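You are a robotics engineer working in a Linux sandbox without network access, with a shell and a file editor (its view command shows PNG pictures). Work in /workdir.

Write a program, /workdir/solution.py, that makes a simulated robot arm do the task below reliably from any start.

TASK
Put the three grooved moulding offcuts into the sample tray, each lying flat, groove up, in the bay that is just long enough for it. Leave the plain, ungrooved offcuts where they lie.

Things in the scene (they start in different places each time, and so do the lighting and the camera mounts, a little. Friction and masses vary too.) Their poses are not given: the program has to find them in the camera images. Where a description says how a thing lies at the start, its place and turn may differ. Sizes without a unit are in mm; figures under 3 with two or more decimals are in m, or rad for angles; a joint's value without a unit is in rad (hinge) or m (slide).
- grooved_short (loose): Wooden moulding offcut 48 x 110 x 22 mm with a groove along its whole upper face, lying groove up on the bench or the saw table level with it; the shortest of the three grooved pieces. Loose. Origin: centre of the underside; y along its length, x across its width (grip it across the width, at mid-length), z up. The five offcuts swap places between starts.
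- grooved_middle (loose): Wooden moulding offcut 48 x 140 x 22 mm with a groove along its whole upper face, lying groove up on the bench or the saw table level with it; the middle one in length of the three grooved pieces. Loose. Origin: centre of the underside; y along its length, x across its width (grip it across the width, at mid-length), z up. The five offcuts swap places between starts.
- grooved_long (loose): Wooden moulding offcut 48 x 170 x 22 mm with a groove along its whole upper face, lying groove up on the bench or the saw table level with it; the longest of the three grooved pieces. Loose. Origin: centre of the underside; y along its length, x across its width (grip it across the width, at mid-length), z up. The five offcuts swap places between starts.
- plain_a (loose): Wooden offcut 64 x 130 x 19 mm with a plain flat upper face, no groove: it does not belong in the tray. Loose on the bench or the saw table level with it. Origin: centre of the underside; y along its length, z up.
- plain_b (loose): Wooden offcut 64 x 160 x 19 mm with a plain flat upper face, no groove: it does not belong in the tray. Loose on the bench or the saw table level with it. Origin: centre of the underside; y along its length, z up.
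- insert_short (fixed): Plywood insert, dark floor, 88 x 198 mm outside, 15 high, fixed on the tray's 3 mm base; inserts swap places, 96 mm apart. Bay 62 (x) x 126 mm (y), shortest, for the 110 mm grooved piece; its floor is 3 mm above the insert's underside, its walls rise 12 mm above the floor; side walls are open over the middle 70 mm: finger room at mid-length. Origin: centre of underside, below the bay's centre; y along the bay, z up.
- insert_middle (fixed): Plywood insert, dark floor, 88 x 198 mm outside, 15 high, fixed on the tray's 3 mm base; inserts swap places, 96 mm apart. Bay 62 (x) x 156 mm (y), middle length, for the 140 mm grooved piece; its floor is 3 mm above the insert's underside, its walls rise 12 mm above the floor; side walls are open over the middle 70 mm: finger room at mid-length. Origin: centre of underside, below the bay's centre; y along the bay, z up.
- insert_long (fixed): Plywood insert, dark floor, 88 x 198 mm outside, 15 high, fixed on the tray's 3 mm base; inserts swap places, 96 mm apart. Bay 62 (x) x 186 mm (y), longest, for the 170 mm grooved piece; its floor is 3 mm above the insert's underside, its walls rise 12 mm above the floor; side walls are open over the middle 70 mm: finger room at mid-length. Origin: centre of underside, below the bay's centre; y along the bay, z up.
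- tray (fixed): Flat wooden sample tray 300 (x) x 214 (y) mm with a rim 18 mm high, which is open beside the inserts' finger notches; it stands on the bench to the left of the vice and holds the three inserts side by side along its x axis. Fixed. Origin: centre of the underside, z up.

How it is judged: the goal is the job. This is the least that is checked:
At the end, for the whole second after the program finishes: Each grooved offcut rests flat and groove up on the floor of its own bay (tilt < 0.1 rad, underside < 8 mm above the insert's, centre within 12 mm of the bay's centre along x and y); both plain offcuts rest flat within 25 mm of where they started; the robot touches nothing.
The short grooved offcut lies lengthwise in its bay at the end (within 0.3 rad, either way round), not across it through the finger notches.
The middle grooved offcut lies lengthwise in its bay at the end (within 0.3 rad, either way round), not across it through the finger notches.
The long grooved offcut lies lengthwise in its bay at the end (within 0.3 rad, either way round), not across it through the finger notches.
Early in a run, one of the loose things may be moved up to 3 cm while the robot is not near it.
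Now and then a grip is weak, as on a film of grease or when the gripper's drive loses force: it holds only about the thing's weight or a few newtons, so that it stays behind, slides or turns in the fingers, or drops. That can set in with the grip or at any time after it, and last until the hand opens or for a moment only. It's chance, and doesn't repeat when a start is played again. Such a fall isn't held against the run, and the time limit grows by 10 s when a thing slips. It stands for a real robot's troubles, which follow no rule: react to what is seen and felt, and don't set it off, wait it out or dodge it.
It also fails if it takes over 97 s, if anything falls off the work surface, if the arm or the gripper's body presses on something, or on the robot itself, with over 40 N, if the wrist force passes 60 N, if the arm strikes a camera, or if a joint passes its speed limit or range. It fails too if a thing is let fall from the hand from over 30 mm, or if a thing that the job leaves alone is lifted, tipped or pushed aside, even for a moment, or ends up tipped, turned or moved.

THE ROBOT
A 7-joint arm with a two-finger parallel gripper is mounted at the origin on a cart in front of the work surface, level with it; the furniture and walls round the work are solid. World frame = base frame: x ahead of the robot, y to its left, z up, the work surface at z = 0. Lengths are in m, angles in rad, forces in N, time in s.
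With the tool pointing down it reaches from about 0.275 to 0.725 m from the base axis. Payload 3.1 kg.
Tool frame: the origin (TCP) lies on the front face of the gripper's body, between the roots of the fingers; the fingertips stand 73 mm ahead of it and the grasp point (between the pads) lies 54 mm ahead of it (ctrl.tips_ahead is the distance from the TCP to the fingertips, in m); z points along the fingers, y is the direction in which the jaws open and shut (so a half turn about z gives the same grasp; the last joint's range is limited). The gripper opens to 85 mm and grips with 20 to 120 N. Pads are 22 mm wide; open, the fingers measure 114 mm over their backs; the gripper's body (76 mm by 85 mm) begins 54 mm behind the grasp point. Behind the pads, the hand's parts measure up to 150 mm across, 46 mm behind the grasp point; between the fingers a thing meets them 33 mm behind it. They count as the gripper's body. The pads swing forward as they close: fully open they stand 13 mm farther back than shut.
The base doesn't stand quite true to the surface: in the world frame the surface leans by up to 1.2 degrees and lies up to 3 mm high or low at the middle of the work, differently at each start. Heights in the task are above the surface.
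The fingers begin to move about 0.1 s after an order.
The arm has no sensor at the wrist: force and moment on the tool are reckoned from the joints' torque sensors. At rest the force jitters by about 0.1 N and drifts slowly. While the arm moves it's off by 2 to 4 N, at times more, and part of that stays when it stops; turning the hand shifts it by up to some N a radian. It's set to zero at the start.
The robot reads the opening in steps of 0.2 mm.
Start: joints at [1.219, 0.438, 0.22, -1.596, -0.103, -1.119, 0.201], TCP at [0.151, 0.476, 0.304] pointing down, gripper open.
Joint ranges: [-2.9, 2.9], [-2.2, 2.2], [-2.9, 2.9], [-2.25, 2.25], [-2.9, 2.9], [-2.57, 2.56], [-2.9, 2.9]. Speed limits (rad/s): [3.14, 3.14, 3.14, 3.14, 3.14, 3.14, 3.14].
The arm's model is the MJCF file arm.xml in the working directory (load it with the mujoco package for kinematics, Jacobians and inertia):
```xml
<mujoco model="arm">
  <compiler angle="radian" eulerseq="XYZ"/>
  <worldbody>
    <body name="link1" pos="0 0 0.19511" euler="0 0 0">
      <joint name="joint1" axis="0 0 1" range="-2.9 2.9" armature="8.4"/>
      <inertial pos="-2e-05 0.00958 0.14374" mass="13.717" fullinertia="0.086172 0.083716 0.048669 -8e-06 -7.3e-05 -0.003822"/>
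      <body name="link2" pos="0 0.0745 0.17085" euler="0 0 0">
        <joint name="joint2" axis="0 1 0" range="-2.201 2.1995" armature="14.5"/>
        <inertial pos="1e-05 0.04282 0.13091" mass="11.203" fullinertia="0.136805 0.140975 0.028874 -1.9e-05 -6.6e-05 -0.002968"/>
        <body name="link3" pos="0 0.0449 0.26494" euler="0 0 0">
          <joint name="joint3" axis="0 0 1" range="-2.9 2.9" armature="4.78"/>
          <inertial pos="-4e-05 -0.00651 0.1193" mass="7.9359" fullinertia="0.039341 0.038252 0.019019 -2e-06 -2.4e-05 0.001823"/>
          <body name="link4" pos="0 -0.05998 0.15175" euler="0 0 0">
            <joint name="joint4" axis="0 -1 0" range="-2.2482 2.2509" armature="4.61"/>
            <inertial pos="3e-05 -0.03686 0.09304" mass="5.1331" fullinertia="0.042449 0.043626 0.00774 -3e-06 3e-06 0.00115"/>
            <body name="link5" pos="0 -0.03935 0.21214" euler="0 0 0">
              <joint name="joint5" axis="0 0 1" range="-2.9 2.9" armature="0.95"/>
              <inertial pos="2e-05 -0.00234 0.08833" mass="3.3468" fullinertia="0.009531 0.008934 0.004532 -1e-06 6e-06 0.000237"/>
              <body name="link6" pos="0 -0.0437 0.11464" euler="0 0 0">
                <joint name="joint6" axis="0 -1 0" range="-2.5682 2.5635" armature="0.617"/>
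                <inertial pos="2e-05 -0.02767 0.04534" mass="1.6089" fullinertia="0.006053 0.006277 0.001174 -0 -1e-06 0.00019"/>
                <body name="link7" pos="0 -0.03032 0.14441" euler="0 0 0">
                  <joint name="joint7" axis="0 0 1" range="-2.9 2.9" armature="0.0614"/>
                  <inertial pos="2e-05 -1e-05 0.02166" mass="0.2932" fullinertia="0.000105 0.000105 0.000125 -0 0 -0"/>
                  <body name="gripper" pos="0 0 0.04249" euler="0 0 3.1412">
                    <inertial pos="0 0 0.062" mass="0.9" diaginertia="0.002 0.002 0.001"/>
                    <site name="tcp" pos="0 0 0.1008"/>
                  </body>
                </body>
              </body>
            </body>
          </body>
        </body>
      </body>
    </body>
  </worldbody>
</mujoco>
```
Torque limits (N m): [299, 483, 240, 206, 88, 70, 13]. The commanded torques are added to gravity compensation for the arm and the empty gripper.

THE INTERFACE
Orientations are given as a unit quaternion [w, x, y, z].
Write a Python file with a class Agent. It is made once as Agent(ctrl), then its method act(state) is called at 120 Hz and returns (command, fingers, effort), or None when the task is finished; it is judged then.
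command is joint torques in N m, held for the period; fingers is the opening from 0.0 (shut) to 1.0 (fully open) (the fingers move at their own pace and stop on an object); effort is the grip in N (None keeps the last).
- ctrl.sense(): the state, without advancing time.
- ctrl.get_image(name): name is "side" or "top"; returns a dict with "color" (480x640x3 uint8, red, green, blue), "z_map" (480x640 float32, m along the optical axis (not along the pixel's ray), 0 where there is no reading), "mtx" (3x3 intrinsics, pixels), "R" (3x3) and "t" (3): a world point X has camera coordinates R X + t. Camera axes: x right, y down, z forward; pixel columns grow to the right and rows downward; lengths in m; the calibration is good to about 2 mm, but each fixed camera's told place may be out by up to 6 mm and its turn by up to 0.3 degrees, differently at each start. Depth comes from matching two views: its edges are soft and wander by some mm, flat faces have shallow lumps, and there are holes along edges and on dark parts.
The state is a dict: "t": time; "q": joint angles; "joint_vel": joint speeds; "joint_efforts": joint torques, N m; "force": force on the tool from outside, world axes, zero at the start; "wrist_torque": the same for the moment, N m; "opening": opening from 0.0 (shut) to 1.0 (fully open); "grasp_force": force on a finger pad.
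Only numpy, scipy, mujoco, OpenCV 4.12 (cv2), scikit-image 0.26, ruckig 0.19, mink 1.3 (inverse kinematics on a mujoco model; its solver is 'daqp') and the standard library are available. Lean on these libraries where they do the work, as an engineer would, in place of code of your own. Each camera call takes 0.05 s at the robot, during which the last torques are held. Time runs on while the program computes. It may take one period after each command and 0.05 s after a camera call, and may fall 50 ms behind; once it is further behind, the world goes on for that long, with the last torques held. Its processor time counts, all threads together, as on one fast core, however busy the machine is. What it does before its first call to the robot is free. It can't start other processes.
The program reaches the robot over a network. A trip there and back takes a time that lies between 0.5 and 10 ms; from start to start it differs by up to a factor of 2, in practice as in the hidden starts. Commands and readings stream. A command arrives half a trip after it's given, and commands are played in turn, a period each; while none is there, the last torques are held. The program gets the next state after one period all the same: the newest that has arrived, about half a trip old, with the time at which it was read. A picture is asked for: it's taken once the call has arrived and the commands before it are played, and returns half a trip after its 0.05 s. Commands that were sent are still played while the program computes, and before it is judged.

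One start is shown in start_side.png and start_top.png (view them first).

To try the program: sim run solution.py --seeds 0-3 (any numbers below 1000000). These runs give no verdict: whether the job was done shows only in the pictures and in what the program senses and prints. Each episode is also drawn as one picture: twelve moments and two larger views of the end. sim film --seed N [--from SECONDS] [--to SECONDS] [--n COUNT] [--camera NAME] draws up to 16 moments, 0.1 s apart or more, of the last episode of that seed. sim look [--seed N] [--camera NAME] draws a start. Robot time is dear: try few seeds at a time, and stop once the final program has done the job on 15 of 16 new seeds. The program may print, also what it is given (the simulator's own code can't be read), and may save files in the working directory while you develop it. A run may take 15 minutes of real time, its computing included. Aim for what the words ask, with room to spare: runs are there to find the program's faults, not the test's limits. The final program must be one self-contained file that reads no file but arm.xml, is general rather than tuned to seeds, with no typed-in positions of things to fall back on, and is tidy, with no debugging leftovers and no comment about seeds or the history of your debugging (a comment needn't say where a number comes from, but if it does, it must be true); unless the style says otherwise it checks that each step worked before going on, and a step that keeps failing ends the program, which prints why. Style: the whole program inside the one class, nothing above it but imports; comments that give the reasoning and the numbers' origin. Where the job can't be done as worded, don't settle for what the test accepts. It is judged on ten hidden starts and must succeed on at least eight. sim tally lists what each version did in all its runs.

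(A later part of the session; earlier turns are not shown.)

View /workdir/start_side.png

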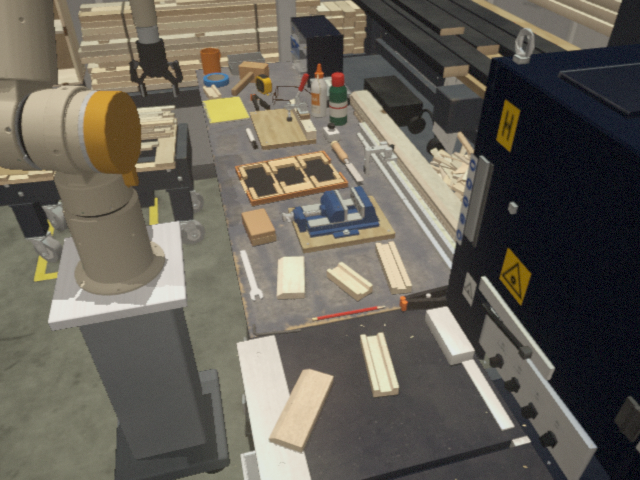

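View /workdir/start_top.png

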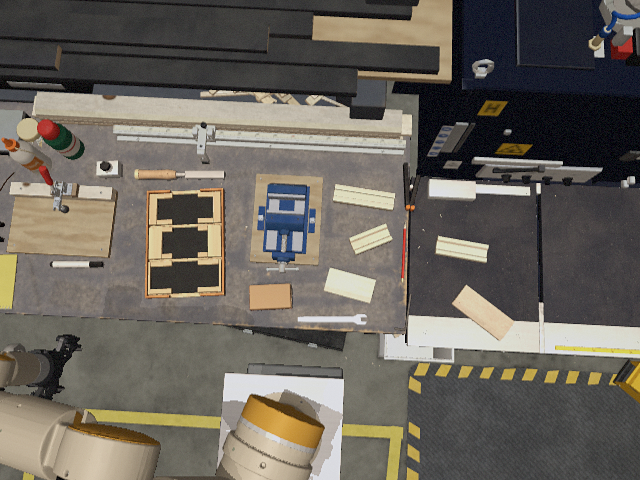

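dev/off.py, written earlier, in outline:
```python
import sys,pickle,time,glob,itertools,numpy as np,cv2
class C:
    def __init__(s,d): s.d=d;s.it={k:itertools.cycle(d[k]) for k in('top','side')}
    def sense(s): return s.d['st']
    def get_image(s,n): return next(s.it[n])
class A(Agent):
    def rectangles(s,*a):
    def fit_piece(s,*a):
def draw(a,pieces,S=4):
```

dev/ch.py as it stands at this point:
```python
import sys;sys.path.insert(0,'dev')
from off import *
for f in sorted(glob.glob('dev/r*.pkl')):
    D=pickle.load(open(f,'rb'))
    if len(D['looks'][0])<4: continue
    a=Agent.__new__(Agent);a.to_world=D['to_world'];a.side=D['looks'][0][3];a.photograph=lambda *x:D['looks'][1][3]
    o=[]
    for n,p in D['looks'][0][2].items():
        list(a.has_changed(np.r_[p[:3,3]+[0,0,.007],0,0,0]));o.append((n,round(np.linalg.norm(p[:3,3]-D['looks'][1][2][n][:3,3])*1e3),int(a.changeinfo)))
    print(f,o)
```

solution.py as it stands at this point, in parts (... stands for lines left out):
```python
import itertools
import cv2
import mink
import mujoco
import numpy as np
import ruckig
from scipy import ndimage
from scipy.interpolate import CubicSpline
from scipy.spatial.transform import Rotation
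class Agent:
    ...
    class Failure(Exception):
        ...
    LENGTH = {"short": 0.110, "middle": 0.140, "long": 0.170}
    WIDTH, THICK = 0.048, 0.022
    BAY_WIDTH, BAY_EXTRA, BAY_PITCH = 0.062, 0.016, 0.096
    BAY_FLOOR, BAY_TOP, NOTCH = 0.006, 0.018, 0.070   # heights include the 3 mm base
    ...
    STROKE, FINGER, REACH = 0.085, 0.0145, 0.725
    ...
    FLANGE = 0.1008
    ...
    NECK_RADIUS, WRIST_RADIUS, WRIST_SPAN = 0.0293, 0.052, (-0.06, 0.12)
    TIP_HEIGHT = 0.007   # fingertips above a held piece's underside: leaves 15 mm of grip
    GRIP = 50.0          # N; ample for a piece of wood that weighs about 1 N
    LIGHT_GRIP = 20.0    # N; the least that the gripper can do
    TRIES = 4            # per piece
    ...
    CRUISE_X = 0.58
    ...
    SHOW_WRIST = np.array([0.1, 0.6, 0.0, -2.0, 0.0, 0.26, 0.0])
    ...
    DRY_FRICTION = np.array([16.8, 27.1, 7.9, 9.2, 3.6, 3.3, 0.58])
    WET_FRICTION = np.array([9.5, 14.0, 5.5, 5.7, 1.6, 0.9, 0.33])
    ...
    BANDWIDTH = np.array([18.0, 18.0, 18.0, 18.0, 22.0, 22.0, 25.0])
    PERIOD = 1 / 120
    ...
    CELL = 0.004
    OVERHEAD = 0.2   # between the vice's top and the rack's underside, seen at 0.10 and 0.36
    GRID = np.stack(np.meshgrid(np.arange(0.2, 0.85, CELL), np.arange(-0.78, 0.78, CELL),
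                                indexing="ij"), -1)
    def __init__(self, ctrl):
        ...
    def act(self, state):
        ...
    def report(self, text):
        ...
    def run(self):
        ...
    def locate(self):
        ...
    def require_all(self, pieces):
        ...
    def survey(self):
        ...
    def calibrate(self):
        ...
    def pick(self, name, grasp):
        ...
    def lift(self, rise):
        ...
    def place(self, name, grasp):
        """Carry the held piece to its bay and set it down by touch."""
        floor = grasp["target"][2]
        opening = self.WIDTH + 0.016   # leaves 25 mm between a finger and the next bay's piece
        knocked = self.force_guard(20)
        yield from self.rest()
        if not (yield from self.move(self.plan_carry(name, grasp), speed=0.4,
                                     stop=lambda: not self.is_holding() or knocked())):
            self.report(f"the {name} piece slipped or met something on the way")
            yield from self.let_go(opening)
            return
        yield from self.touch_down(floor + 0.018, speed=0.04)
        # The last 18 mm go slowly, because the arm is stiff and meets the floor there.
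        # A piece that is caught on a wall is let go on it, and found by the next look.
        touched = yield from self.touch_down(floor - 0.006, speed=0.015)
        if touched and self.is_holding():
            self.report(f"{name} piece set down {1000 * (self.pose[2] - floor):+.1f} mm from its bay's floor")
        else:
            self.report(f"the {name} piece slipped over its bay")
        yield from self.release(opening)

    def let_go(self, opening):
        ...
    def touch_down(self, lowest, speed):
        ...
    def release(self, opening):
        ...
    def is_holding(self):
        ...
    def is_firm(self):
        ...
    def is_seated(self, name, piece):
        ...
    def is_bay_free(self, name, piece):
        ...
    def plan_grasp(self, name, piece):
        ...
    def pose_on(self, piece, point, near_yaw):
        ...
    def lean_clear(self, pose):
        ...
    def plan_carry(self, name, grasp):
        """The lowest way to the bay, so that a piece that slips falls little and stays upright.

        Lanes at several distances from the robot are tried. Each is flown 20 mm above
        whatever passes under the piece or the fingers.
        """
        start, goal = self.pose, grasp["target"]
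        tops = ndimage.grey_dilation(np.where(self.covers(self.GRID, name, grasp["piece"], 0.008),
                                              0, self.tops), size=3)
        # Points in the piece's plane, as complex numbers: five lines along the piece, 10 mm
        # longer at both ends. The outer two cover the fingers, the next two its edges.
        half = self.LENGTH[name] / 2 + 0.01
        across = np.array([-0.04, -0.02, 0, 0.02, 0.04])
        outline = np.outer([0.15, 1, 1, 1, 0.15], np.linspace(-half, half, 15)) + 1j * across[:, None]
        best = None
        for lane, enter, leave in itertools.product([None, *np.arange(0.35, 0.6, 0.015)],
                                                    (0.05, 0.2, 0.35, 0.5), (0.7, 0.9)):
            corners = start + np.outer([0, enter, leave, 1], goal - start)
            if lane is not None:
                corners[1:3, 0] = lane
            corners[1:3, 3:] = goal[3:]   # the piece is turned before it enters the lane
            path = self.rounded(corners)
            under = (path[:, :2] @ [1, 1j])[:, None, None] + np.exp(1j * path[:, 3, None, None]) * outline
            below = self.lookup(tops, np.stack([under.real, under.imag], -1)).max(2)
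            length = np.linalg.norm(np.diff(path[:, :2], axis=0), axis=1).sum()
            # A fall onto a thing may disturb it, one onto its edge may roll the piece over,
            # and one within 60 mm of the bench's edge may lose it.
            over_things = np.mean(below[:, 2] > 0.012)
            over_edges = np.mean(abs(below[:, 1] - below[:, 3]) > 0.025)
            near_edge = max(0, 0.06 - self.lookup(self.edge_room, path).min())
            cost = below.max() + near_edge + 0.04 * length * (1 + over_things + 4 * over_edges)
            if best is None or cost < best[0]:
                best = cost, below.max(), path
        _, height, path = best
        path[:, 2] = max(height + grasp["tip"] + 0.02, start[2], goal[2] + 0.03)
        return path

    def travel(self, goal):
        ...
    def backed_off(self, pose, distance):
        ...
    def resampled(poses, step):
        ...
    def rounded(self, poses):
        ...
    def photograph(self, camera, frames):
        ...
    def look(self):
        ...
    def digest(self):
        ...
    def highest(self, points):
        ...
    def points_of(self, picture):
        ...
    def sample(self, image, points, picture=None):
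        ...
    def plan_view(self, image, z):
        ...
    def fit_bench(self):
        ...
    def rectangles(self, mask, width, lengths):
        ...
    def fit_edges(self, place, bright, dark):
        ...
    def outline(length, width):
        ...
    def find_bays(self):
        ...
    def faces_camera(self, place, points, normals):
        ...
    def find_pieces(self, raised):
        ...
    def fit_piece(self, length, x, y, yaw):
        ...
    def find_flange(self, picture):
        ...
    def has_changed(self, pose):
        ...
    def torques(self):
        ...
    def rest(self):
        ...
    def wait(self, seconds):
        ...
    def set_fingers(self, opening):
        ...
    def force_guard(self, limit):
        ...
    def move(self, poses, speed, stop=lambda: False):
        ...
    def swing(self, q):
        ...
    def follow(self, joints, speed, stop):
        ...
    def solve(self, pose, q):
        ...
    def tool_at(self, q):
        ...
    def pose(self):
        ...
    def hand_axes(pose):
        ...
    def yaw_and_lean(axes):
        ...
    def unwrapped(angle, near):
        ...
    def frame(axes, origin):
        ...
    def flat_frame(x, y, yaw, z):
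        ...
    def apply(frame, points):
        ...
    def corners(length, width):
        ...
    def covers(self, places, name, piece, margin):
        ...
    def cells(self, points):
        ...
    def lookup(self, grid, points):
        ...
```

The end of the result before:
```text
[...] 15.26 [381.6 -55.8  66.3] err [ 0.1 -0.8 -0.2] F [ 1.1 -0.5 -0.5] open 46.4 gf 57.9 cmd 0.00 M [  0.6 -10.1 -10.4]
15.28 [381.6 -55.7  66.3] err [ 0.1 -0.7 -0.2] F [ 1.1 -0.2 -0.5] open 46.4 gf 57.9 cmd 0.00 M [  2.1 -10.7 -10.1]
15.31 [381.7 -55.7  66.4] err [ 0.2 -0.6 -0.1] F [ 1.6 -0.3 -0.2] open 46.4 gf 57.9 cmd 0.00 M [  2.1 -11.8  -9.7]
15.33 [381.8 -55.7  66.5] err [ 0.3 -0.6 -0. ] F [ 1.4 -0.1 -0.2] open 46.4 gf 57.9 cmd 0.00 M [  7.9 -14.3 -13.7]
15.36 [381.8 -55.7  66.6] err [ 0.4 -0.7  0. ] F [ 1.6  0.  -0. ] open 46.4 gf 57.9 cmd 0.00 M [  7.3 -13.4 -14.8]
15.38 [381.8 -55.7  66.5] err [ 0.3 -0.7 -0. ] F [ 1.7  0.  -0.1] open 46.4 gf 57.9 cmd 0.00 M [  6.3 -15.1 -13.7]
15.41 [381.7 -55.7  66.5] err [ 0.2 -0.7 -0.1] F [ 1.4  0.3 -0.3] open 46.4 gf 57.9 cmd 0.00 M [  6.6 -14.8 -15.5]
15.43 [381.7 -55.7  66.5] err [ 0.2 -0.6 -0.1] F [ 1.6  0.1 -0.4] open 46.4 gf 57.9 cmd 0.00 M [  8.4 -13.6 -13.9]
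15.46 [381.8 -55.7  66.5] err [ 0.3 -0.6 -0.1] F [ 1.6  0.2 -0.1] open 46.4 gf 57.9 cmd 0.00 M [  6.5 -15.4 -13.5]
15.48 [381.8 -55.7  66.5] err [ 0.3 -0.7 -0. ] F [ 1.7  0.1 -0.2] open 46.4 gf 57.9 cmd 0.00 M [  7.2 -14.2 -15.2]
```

```bash
cd /workdir; cp solution.py dev/prev.py; python3 - <<'E'
s=open('solution.py').read()
def rep(a,b):
    global s
    assert s.count(a)==1,a
    s=s.replace(a,b)
rep('''        # Points in the piece's plane, as''','''        # Depth reads thin parts too low, such as the handle that stands out 45 mm to each
        # side of the vice's screw. So tall things get a berth: 60 mm along the lane, 8 across.
        berth = ndimage.maximum_filter(ndimage.binary_opening(tops > 0.055, np.ones((4, 4))), (3, 29))
        # Points in the piece's plane, as''')
rep('''            below = self.lookup(tops, np.stack([under.real, under.imag], -1)).max(2)
''','''            under = np.stack([under.real, under.imag], -1)
            below = self.lookup(tops, under).max(2)
''')
rep('''            cost = below.max() + near_edge + 0.04 * length * (1 + over_things + 4 * over_edges)
''','''            in_berth = np.mean(self.lookup(berth, under).any((1, 2)))
            cost = (below.max() + near_edge
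                    + 0.04 * length * (1 + over_things + 4 * over_edges + 20 * in_berth))
''')
rep("(0.05, 0.2, 0.35, 0.5), (0.7, 0.9)):","(0, 0.1, 0.25, 0.45), (0.7, 0.85, 1)):")
rep("np.arange(0.35, 0.6, 0.015)","np.arange(0.35, 0.55, 0.015)")
open('solution.py','w').write(s)
E
cat > dev/lane.py <<'E'
import sys;sys.path.insert(0,'dev')
from off import *
import prev
ims=[];f115=open('dev/o.txt').read().split('dev/r')[-1].split('.pkl')[0]
st=pickle.load(open('dev/cap0.pkl','rb'))['st']
for f in [f'dev/r{f115}.pkl']+[g for g in sorted(glob.glob('dev/r*.pkl')) if f115 not in g]:
    top=pickle.load(open(f,'rb'))['looks'][1][1];d=dict(top=[top],side=[top],st=st);out=[]
    for cls in (prev.Agent,Agent):
        a=cls(C(d));list(a.survey());pieces=a.find_pieces(a.height-a.bare);q0=a.q_ref
        if cls is Agent: im,poly=draw(a,pieces)
        c=a.cloud;c=c[(c[:,2]>.06)&(c[:,2]<.12)&(abs(c[:,1])<.1)&(c[:,0]>.35)];nose=c[np.argsort(c[:,0])[:12]].mean(0)
        H=np.array([[nose[0]+.004,nose[1]+v,.072] for v in np.linspace(-.045,.045,19)]);o=[]
        for n,p in pieces.items():
            a.q_ref=q0;g=a.plan_grasp(n,p);a.q_ref=a.solve(g['pose']+[0,0,.035,0,0,0],q0);t=time.time();path=a.plan_carry(n,g);t=time.time()-t;dm=9
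            for w in a.resampled(path,.004):
                l=abs(a.apply(np.linalg.inv(a.flat_frame(w[0],w[1],w[3],0)),H)[:,:2])
                for hw in ([a.LENGTH[n]/2,.024],[.014,.039]): dm=min(dm,np.linalg.norm(np.maximum(l-hw,0),axis=1).min())
            o.append('%3.0f/z%.0f/x%.0f'%(dm*1e3,path[0,2]*1e3,path[:,0].min()*1e3))
            if cls is Agent: poly(path[:,:3],(0,255,0));poly(H,(0,255,255))
        out.append(' '.join(o))
    print(f,' | '.join(out),'%.2f'%t);ims.append(im)
cv2.imwrite('dev/a.png',np.vstack(ims[:2]))
E
OMP_NUM_THREADS=1 python3 dev/lane.py
```

View /workdir/dev/a.png

```text
dev/r80547.pkl   4/z66/x365  23/z66/x349   0/z66/x350 |  34/z66/x350  23/z66/x349  30/z66/x350 0.13
dev/r3125.pkl  24/z66/x380  24/z66/x380  23/z66/x380 |  40/z66/x365  24/z66/x380  25/z66/x380 0.08
dev/r5537.pkl  26/z65/x365  46/z65/x350  21/z65/x365 |  46/z65/x350  46/z65/x350  31/z65/x365 0.12
dev/r68177.pkl  39/z67/x350   0/z67/x365  35/z67/x365 |  35/z67/x365  35/z67/x365  35/z67/x365 0.14
dev/r69401.pkl  45/z66/x350  13/z66/x347  13/z66/x350 |  30/z66/x365  30/z66/x347  30/z66/x350 0.06
dev/r72943.pkl  41/z66/x350  31/z66/x350  47/z66/x350 |  47/z66/x350  47/z66/x350  47/z66/x350 0.08
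dev/r76860.pkl  24/z65/x350  33/z64/x350  33/z65/x350 |  33/z65/x350  33/z64/x350  33/z65/x350 0.13
dev/r78211.pkl  21/z65/x365  24/z65/x365  21/z65/x365 |  24/z65/x365  24/z65/x365  39/z65/x350 0.09
dev/r78762.pkl  28/z65/x365  28/z65/x344  43/z65/x350 |  28/z65/x365  28/z65/x344  43/z65/x350 0.13
dev/r88471.pkl  47/z66/x350  28/z66/x365  11/z66/x350 |  47/z66/x350  33/z66/x365  32/z66/x365 0.13
dev/r98485.pkl  28/z65/x365  44/z65/x350  44/z65/x350 |  29/z65/x365  44/z65/x350  44/z65/x350 0.12
```

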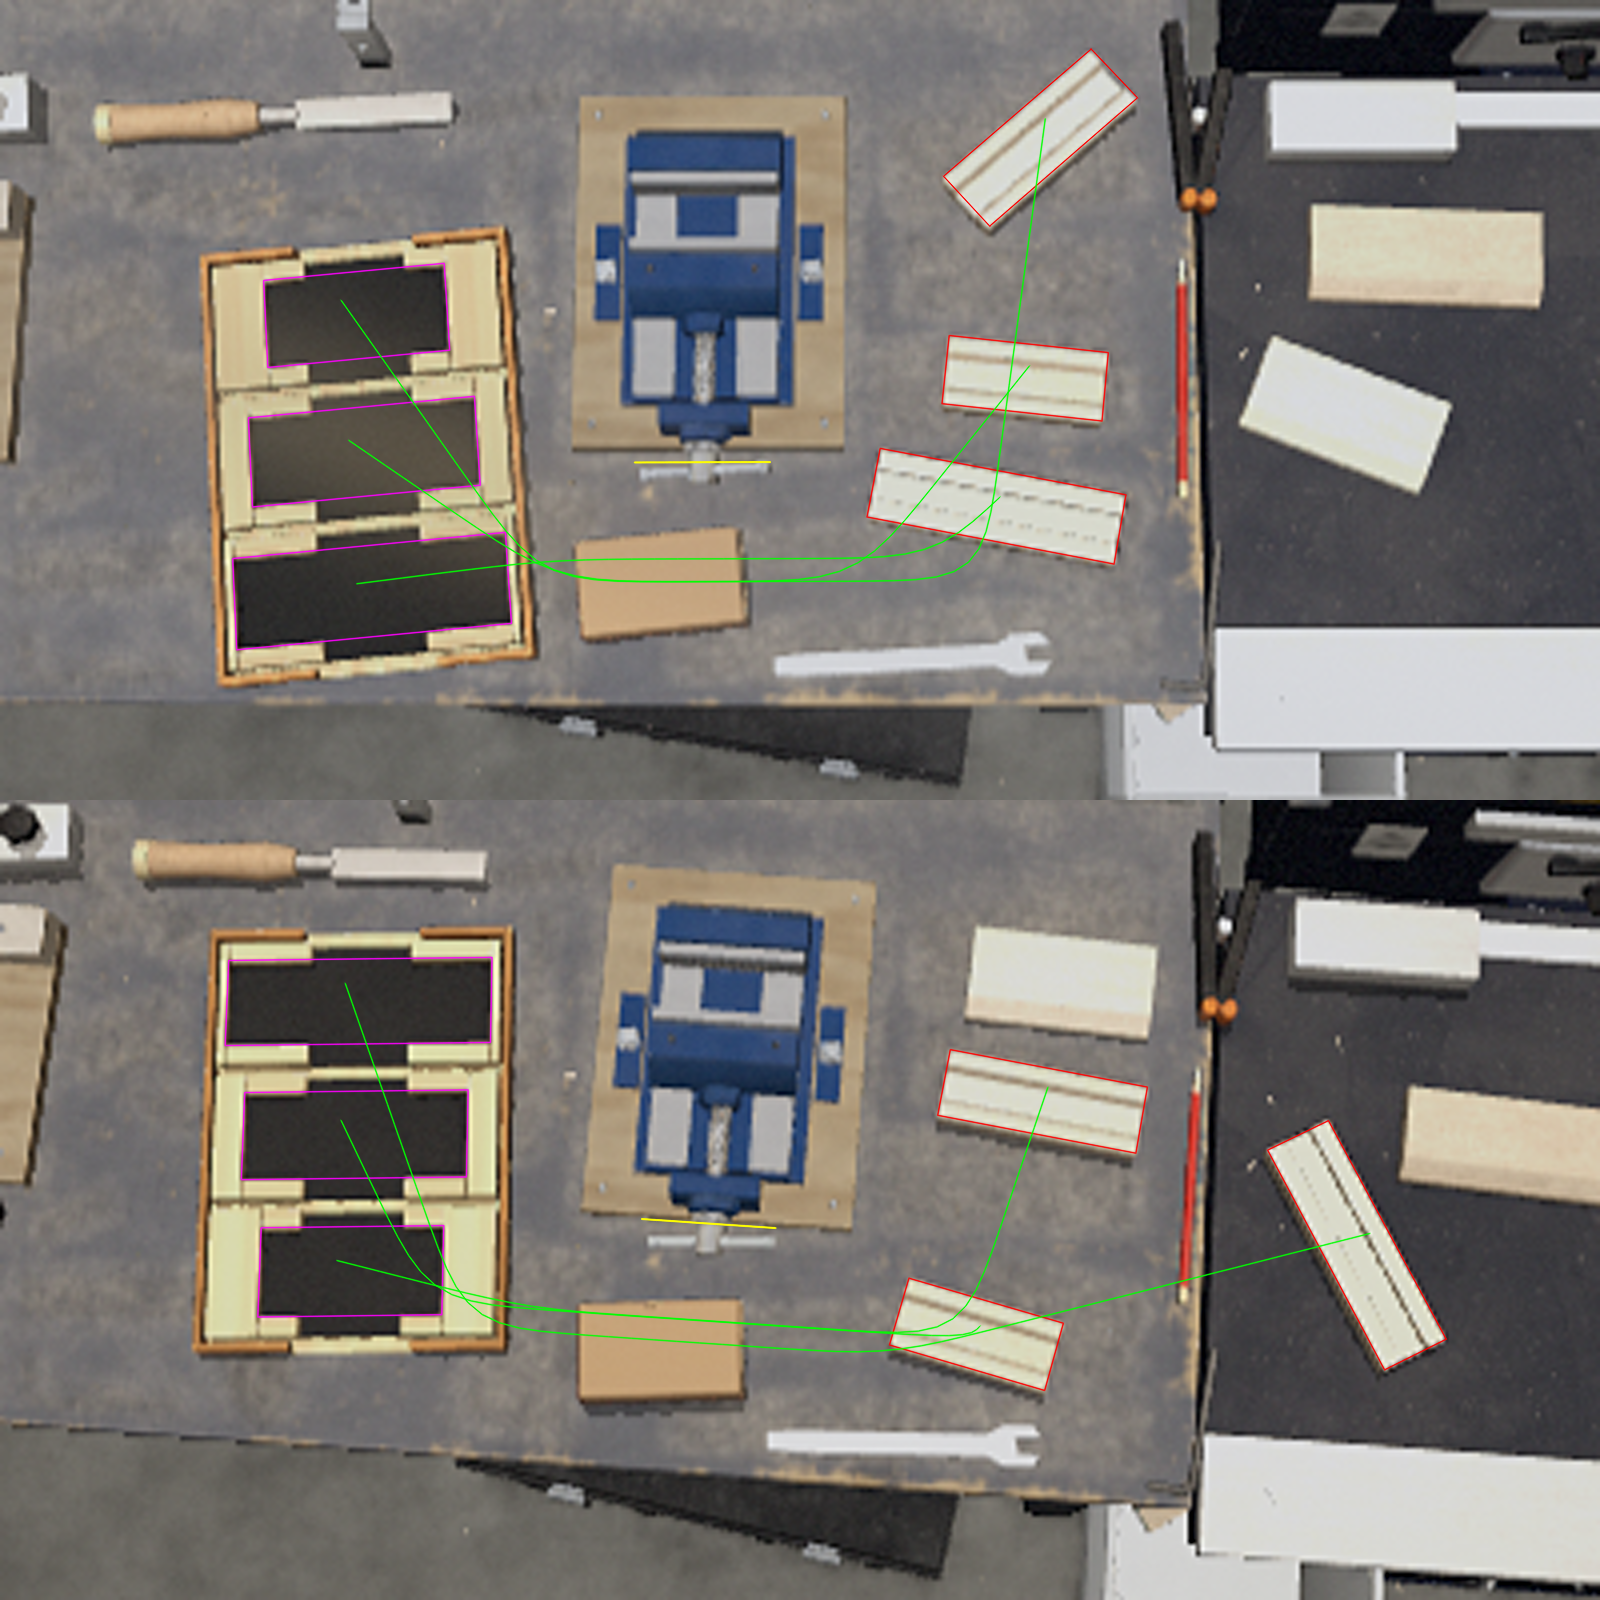

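```bash
cd /workdir; python3 - <<'E'
s=open('solution.py').read()
a='''            self.report(f"the {name} piece slipped or met something on the way")
'''
assert a in s
s=s.replace(a,'''            self.report(f"the {name} piece {'met something' if self.is_holding() else 'fell'} on the way")
''')
s=s.replace('''            self.report(f"the {name} piece slipped over its bay")''','''            self.report(f"the {name} piece slid or fell as it was set down")''')
open('solution.py','w').write(s)
E
OMP_NUM_THREADS=1 python3 dev/fuzz.py | grep -v warn; sim run solution.py --seeds 115,200-207 | grep -v "drawn\|printed\|camera error"
```

```text
0.1362882607217097
nograsp [ 0.333 -0.083  0.02 ] True
nograsp [0.347 0.08  0.02 ] True
nograsp [0.394 0.011 0.02 ] True
257 [0.834 0.312 0.23  1.371 1.356 0.349 2.208 2.289 1.713 2.701] 0.01588225099390856 [0.067 0.069 0.07 ]
seed 115: ran (53.93 s, 3.17 s of it while the program computed)
  peaks (forces smoothed over 0.04 s; joint_speed as a share of its limit): {'wrist_N': 12.27, 'joint_speed': 0.48}
     19.7 s  short piece set down -0.5 mm from its bay's floor
     33.5 s  long piece set down -0.1 mm from its bay's floor
     48.4 s  middle piece set down +2.0 mm from its bay's floor
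     52.0 s  all three pieces are seen seated in their bays
seed 200: ran (54.36 s, 2.84 s of it while the program computed)
  peaks (forces smoothed over 0.04 s; joint_speed as a share of its limit): {'wrist_N': 10.89, 'joint_speed': 0.48}
     19.9 s  long piece set down +0.0 mm from its bay's floor
     34.7 s  short piece set down +0.2 mm from its bay's floor
     49.5 s  middle piece set down -0.3 mm from its bay's floor
     52.2 s  all three pieces are seen seated in their bays
seed 201: ran (55.33 s, 2.92 s of it while the program computed)
  peaks (forces smoothed over 0.04 s; joint_speed as a share of its limit): {'wrist_N': 9.13, 'joint_speed': 0.48}
     19.3 s  long piece set down -0.7 mm from its bay's floor
     34.9 s  middle piece set down -1.0 mm from its bay's floor
     42.9 s  the grip on the short piece is weak; putting it back
     50.5 s  short piece set down +2.7 mm from its bay's floor
     53.4 s  all three pieces are seen seated in their bays
seed 202: ran (56.24 s, 2.33 s of it while the program computed)
  peaks (forces smoothed over 0.04 s; joint_speed as a share of its limit): {'wrist_N': 11.09, 'joint_speed': 0.48}
     13.3 s  the grip on the short piece is weak; putting it back
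     20.4 s  short piece set down -1.0 mm from its bay's floor
     35.4 s  middle piece set down -1.2 mm from its bay's floor
     51.2 s  long piece set down -0.5 mm from its bay's floor
     54.2 s  all three pieces are seen seated in their bays
seed 203: ran (54.45 s, 2.51 s of it while the program computed)
  peaks (forces smoothed over 0.04 s; joint_speed as a share of its limit): {'wrist_N': 12.38, 'joint_speed': 0.48}
     18.8 s  long piece set down -0.7 mm from its bay's floor
     33.7 s  short piece set down -1.2 mm from its bay's floor
     42.0 s  the grip on the middle piece is weak; putting it back
     49.7 s  middle piece set down +1.0 mm from its bay's floor
     52.5 s  all three pieces are seen seated in their bays
seed 204: ran (56.18 s, 2.82 s of it while the program computed)
  peaks (forces smoothed over 0.04 s; joint_speed as a share of its limit): {'wrist_N': 8.75, 'joint_speed': 0.48}
     19.8 s  middle piece set down +2.3 mm from its bay's floor
     35.5 s  long piece set down +3.7 mm from its bay's floor
     51.6 s  short piece set down +4.9 mm from its bay's floor
     54.3 s  all three pieces are seen seated in their bays
seed 205: ran (54.46 s, 2.61 s of it while the program computed)
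  peaks (forces smoothed over 0.04 s; joint_speed as a share of its limit): {'wrist_N': 9.15, 'joint_speed': 0.48}
     20.9 s  long piece set down +1.7 mm from its bay's floor
     35.2 s  short piece set down +1.5 mm from its bay's floor
     49.4 s  middle piece set down +1.2 mm from its bay's floor
     52.3 s  all three pieces are seen seated in their bays
seed 206: ran (57.16 s, 2.71 s of it while the program computed)
  peaks (forces smoothed over 0.04 s; joint_speed as a share of its limit): {'wrist_N': 10.68, 'joint_speed': 0.48}
     19.4 s  middle piece set down +0.9 mm from its bay's floor
     35.0 s  short piece set down +1.3 mm from its bay's floor
     51.5 s  long piece set down +1.5 mm from its bay's floor
     55.1 s  all three pieces are seen seated in their bays
seed 207: ran (53.13 s, 2.54 s of it while the program computed)
  peaks (forces smoothed over 0.04 s; joint_speed as a share of its limit): {'wrist_N': 10.66, 'joint_speed': 0.48}
     19.8 s  middle piece set down +0.7 mm from its bay's floor
     34.0 s  long piece set down +0.8 mm from its bay's floor
     48.5 s  short piece set down +3.2 mm from its bay's floor
     51.3 s  all three pieces are seen seated in their bays
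9 run
```

```bash
cd /workdir; sim run solution.py --seeds 208-215 | grep -v "drawn\|printed\|camera error"; sim tally | tail -3; python3 - <<'E'
import cv2,glob,os,numpy as np
t=[]
for s in range(200,216):
    f=max(glob.glob(f'pics/film_*_{s}.png'),key=os.path.getmtime);a=cv2.imread(f)
    c=cv2.resize(a[675+135:675+345,90:510],None,fx=1.15,fy=1.15,interpolation=cv2.INTER_CUBIC);cv2.putText(c,str(s),(5,20),0,.7,(0,255,255),2);t.append(c)
cv2.imwrite('dev/a.png',np.vstack([np.hstack(t[k:k+4]) for k in range(0,16,4)]))
E
```

View /workdir/dev/a.png

```text
seed 208: ran (56.23 s, 2.36 s of it while the program computed)
  peaks (forces smoothed over 0.04 s; joint_speed as a share of its limit): {'wrist_N': 7.95, 'joint_speed': 0.48}
     20.5 s  the middle piece slid or fell as it was set down
     36.7 s  short piece set down -0.3 mm from its bay's floor
     51.5 s  long piece set down -1.1 mm from its bay's floor
     54.4 s  all three pieces are seen seated in their bays
seed 209: ran (53.86 s, 2.42 s of it while the program computed)
  peaks (forces smoothed over 0.04 s; joint_speed as a share of its limit): {'wrist_N': 8.42, 'joint_speed': 0.48}
     20.7 s  long piece set down +3.4 mm from its bay's floor
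     35.3 s  short piece set down +2.4 mm from its bay's floor
     48.9 s  middle piece set down +2.3 mm from its bay's floor
     51.7 s  all three pieces are seen seated in their bays
seed 210: ran (53.53 s, 2.42 s of it while the program computed)
  peaks (forces smoothed over 0.04 s; joint_speed as a share of its limit): {'wrist_N': 11.74, 'joint_speed': 0.48}
     19.1 s  long piece set down +0.4 mm from its bay's floor
     34.5 s  short piece set down +0.7 mm from its bay's floor
     48.8 s  middle piece set down +0.4 mm from its bay's floor
     51.7 s  all three pieces are seen seated in their bays
seed 211: ran (56.88 s, 2.93 s of it while the program computed)
  peaks (forces smoothed over 0.04 s; joint_speed as a share of its limit): {'wrist_N': 9.14, 'joint_speed': 0.48}
     19.8 s  middle piece set down -1.6 mm from its bay's floor
     28.1 s  the grip on the long piece is weak; putting it back
     36.1 s  long piece set down -1.8 mm from its bay's floor
     52.1 s  short piece set down -2.6 mm from its bay's floor
     55.0 s  all three pieces are seen seated in their bays
seed 212: ran (55.05 s, 2.83 s of it while the program computed)
  peaks (forces smoothed over 0.04 s; joint_speed as a share of its limit): {'wrist_N': 8.63, 'joint_speed': 0.48}
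     20.4 s  short piece set down +0.8 mm from its bay's floor
     34.7 s  long piece set down +0.8 mm from its bay's floor
     50.2 s  middle piece set down +1.4 mm from its bay's floor
     53.2 s  all three pieces are seen seated in their bays
seed 213: ran (53.88 s, 2.52 s of it while the program computed)
  peaks (forces smoothed over 0.04 s; joint_speed as a share of its limit): {'wrist_N': 14.49, 'joint_speed': 0.48}
     18.7 s  long piece set down -1.3 mm from its bay's floor
     33.6 s  short piece set down -1.6 mm from its bay's floor
     48.9 s  middle piece set down -3.0 mm from its bay's floor
     51.7 s  all three pieces are seen seated in their bays
seed 214: ran (53.43 s, 2.55 s of it while the program computed)
  peaks (forces smoothed over 0.04 s; joint_speed as a share of its limit): {'wrist_N': 10.87, 'joint_speed': 0.48}
     19.4 s  middle piece set down +4.9 mm from its bay's floor
     34.4 s  long piece set down +4.4 mm from its bay's floor
     48.6 s  short piece set down +0.8 mm from its bay's floor
     51.6 s  all three pieces are seen seated in their bays
seed 215: ran (54.38 s, 2.75 s of it while the program computed)
  peaks (forces smoothed over 0.04 s; joint_speed as a share of its limit): {'wrist_N': 9.27, 'joint_speed': 0.48}
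     19.4 s  long piece set down +2.0 mm from its bay's floor
     34.5 s  short piece set down +3.4 mm from its bay's floor
     49.4 s  middle piece set down +2.3 mm from its bay's floor
     52.4 s  all three pieces are seen seated in their bays
8 run
version 7, solution.py: 16 runs, on seeds 100-115; peak wrist force 19 N, highest fall 1 mm, largest shift of a thing to be left alone 0 mm
version 8, dev/w.py: 1 runs, on seeds 115; peak wrist force 16 N, highest fall 2 mm, largest shift of a thing to be left alone 0 mm
version 9, solution.py as it stands: 17 runs, on seeds 115,200-215; peak wrist force 14 N, highest fall 0 mm, largest shift of a thing to be left alone 0 mm
```

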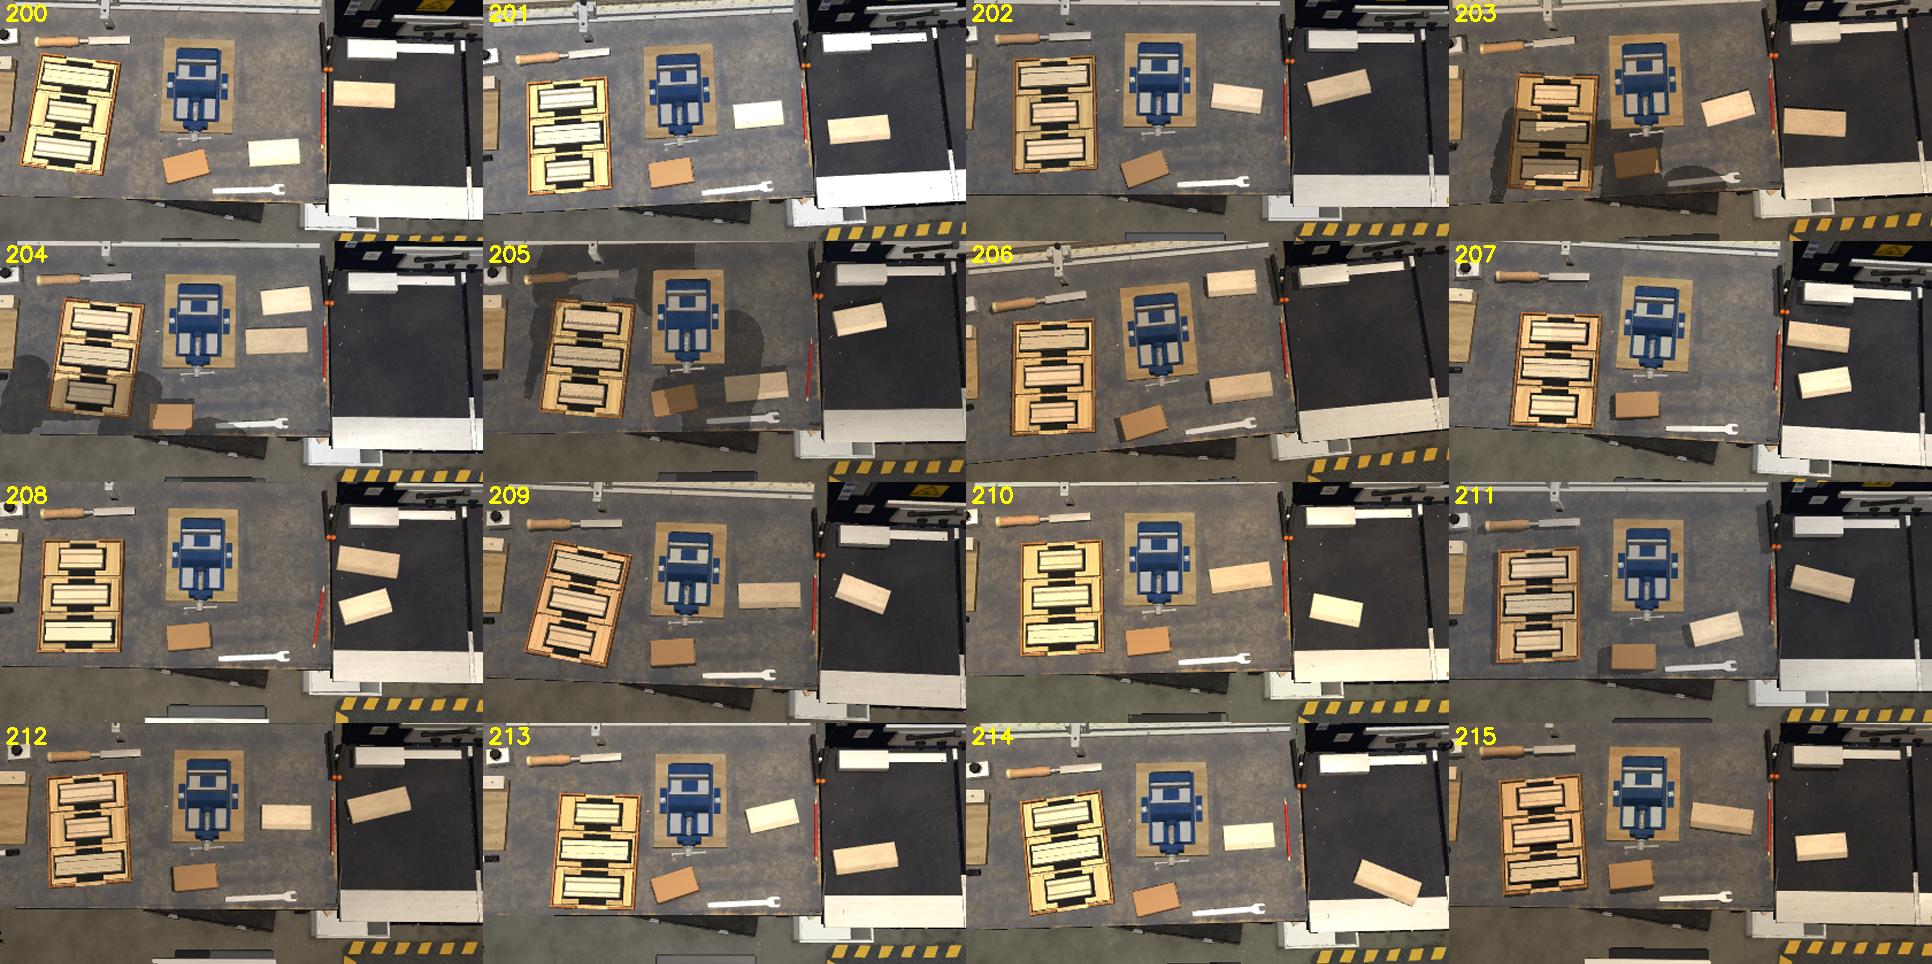

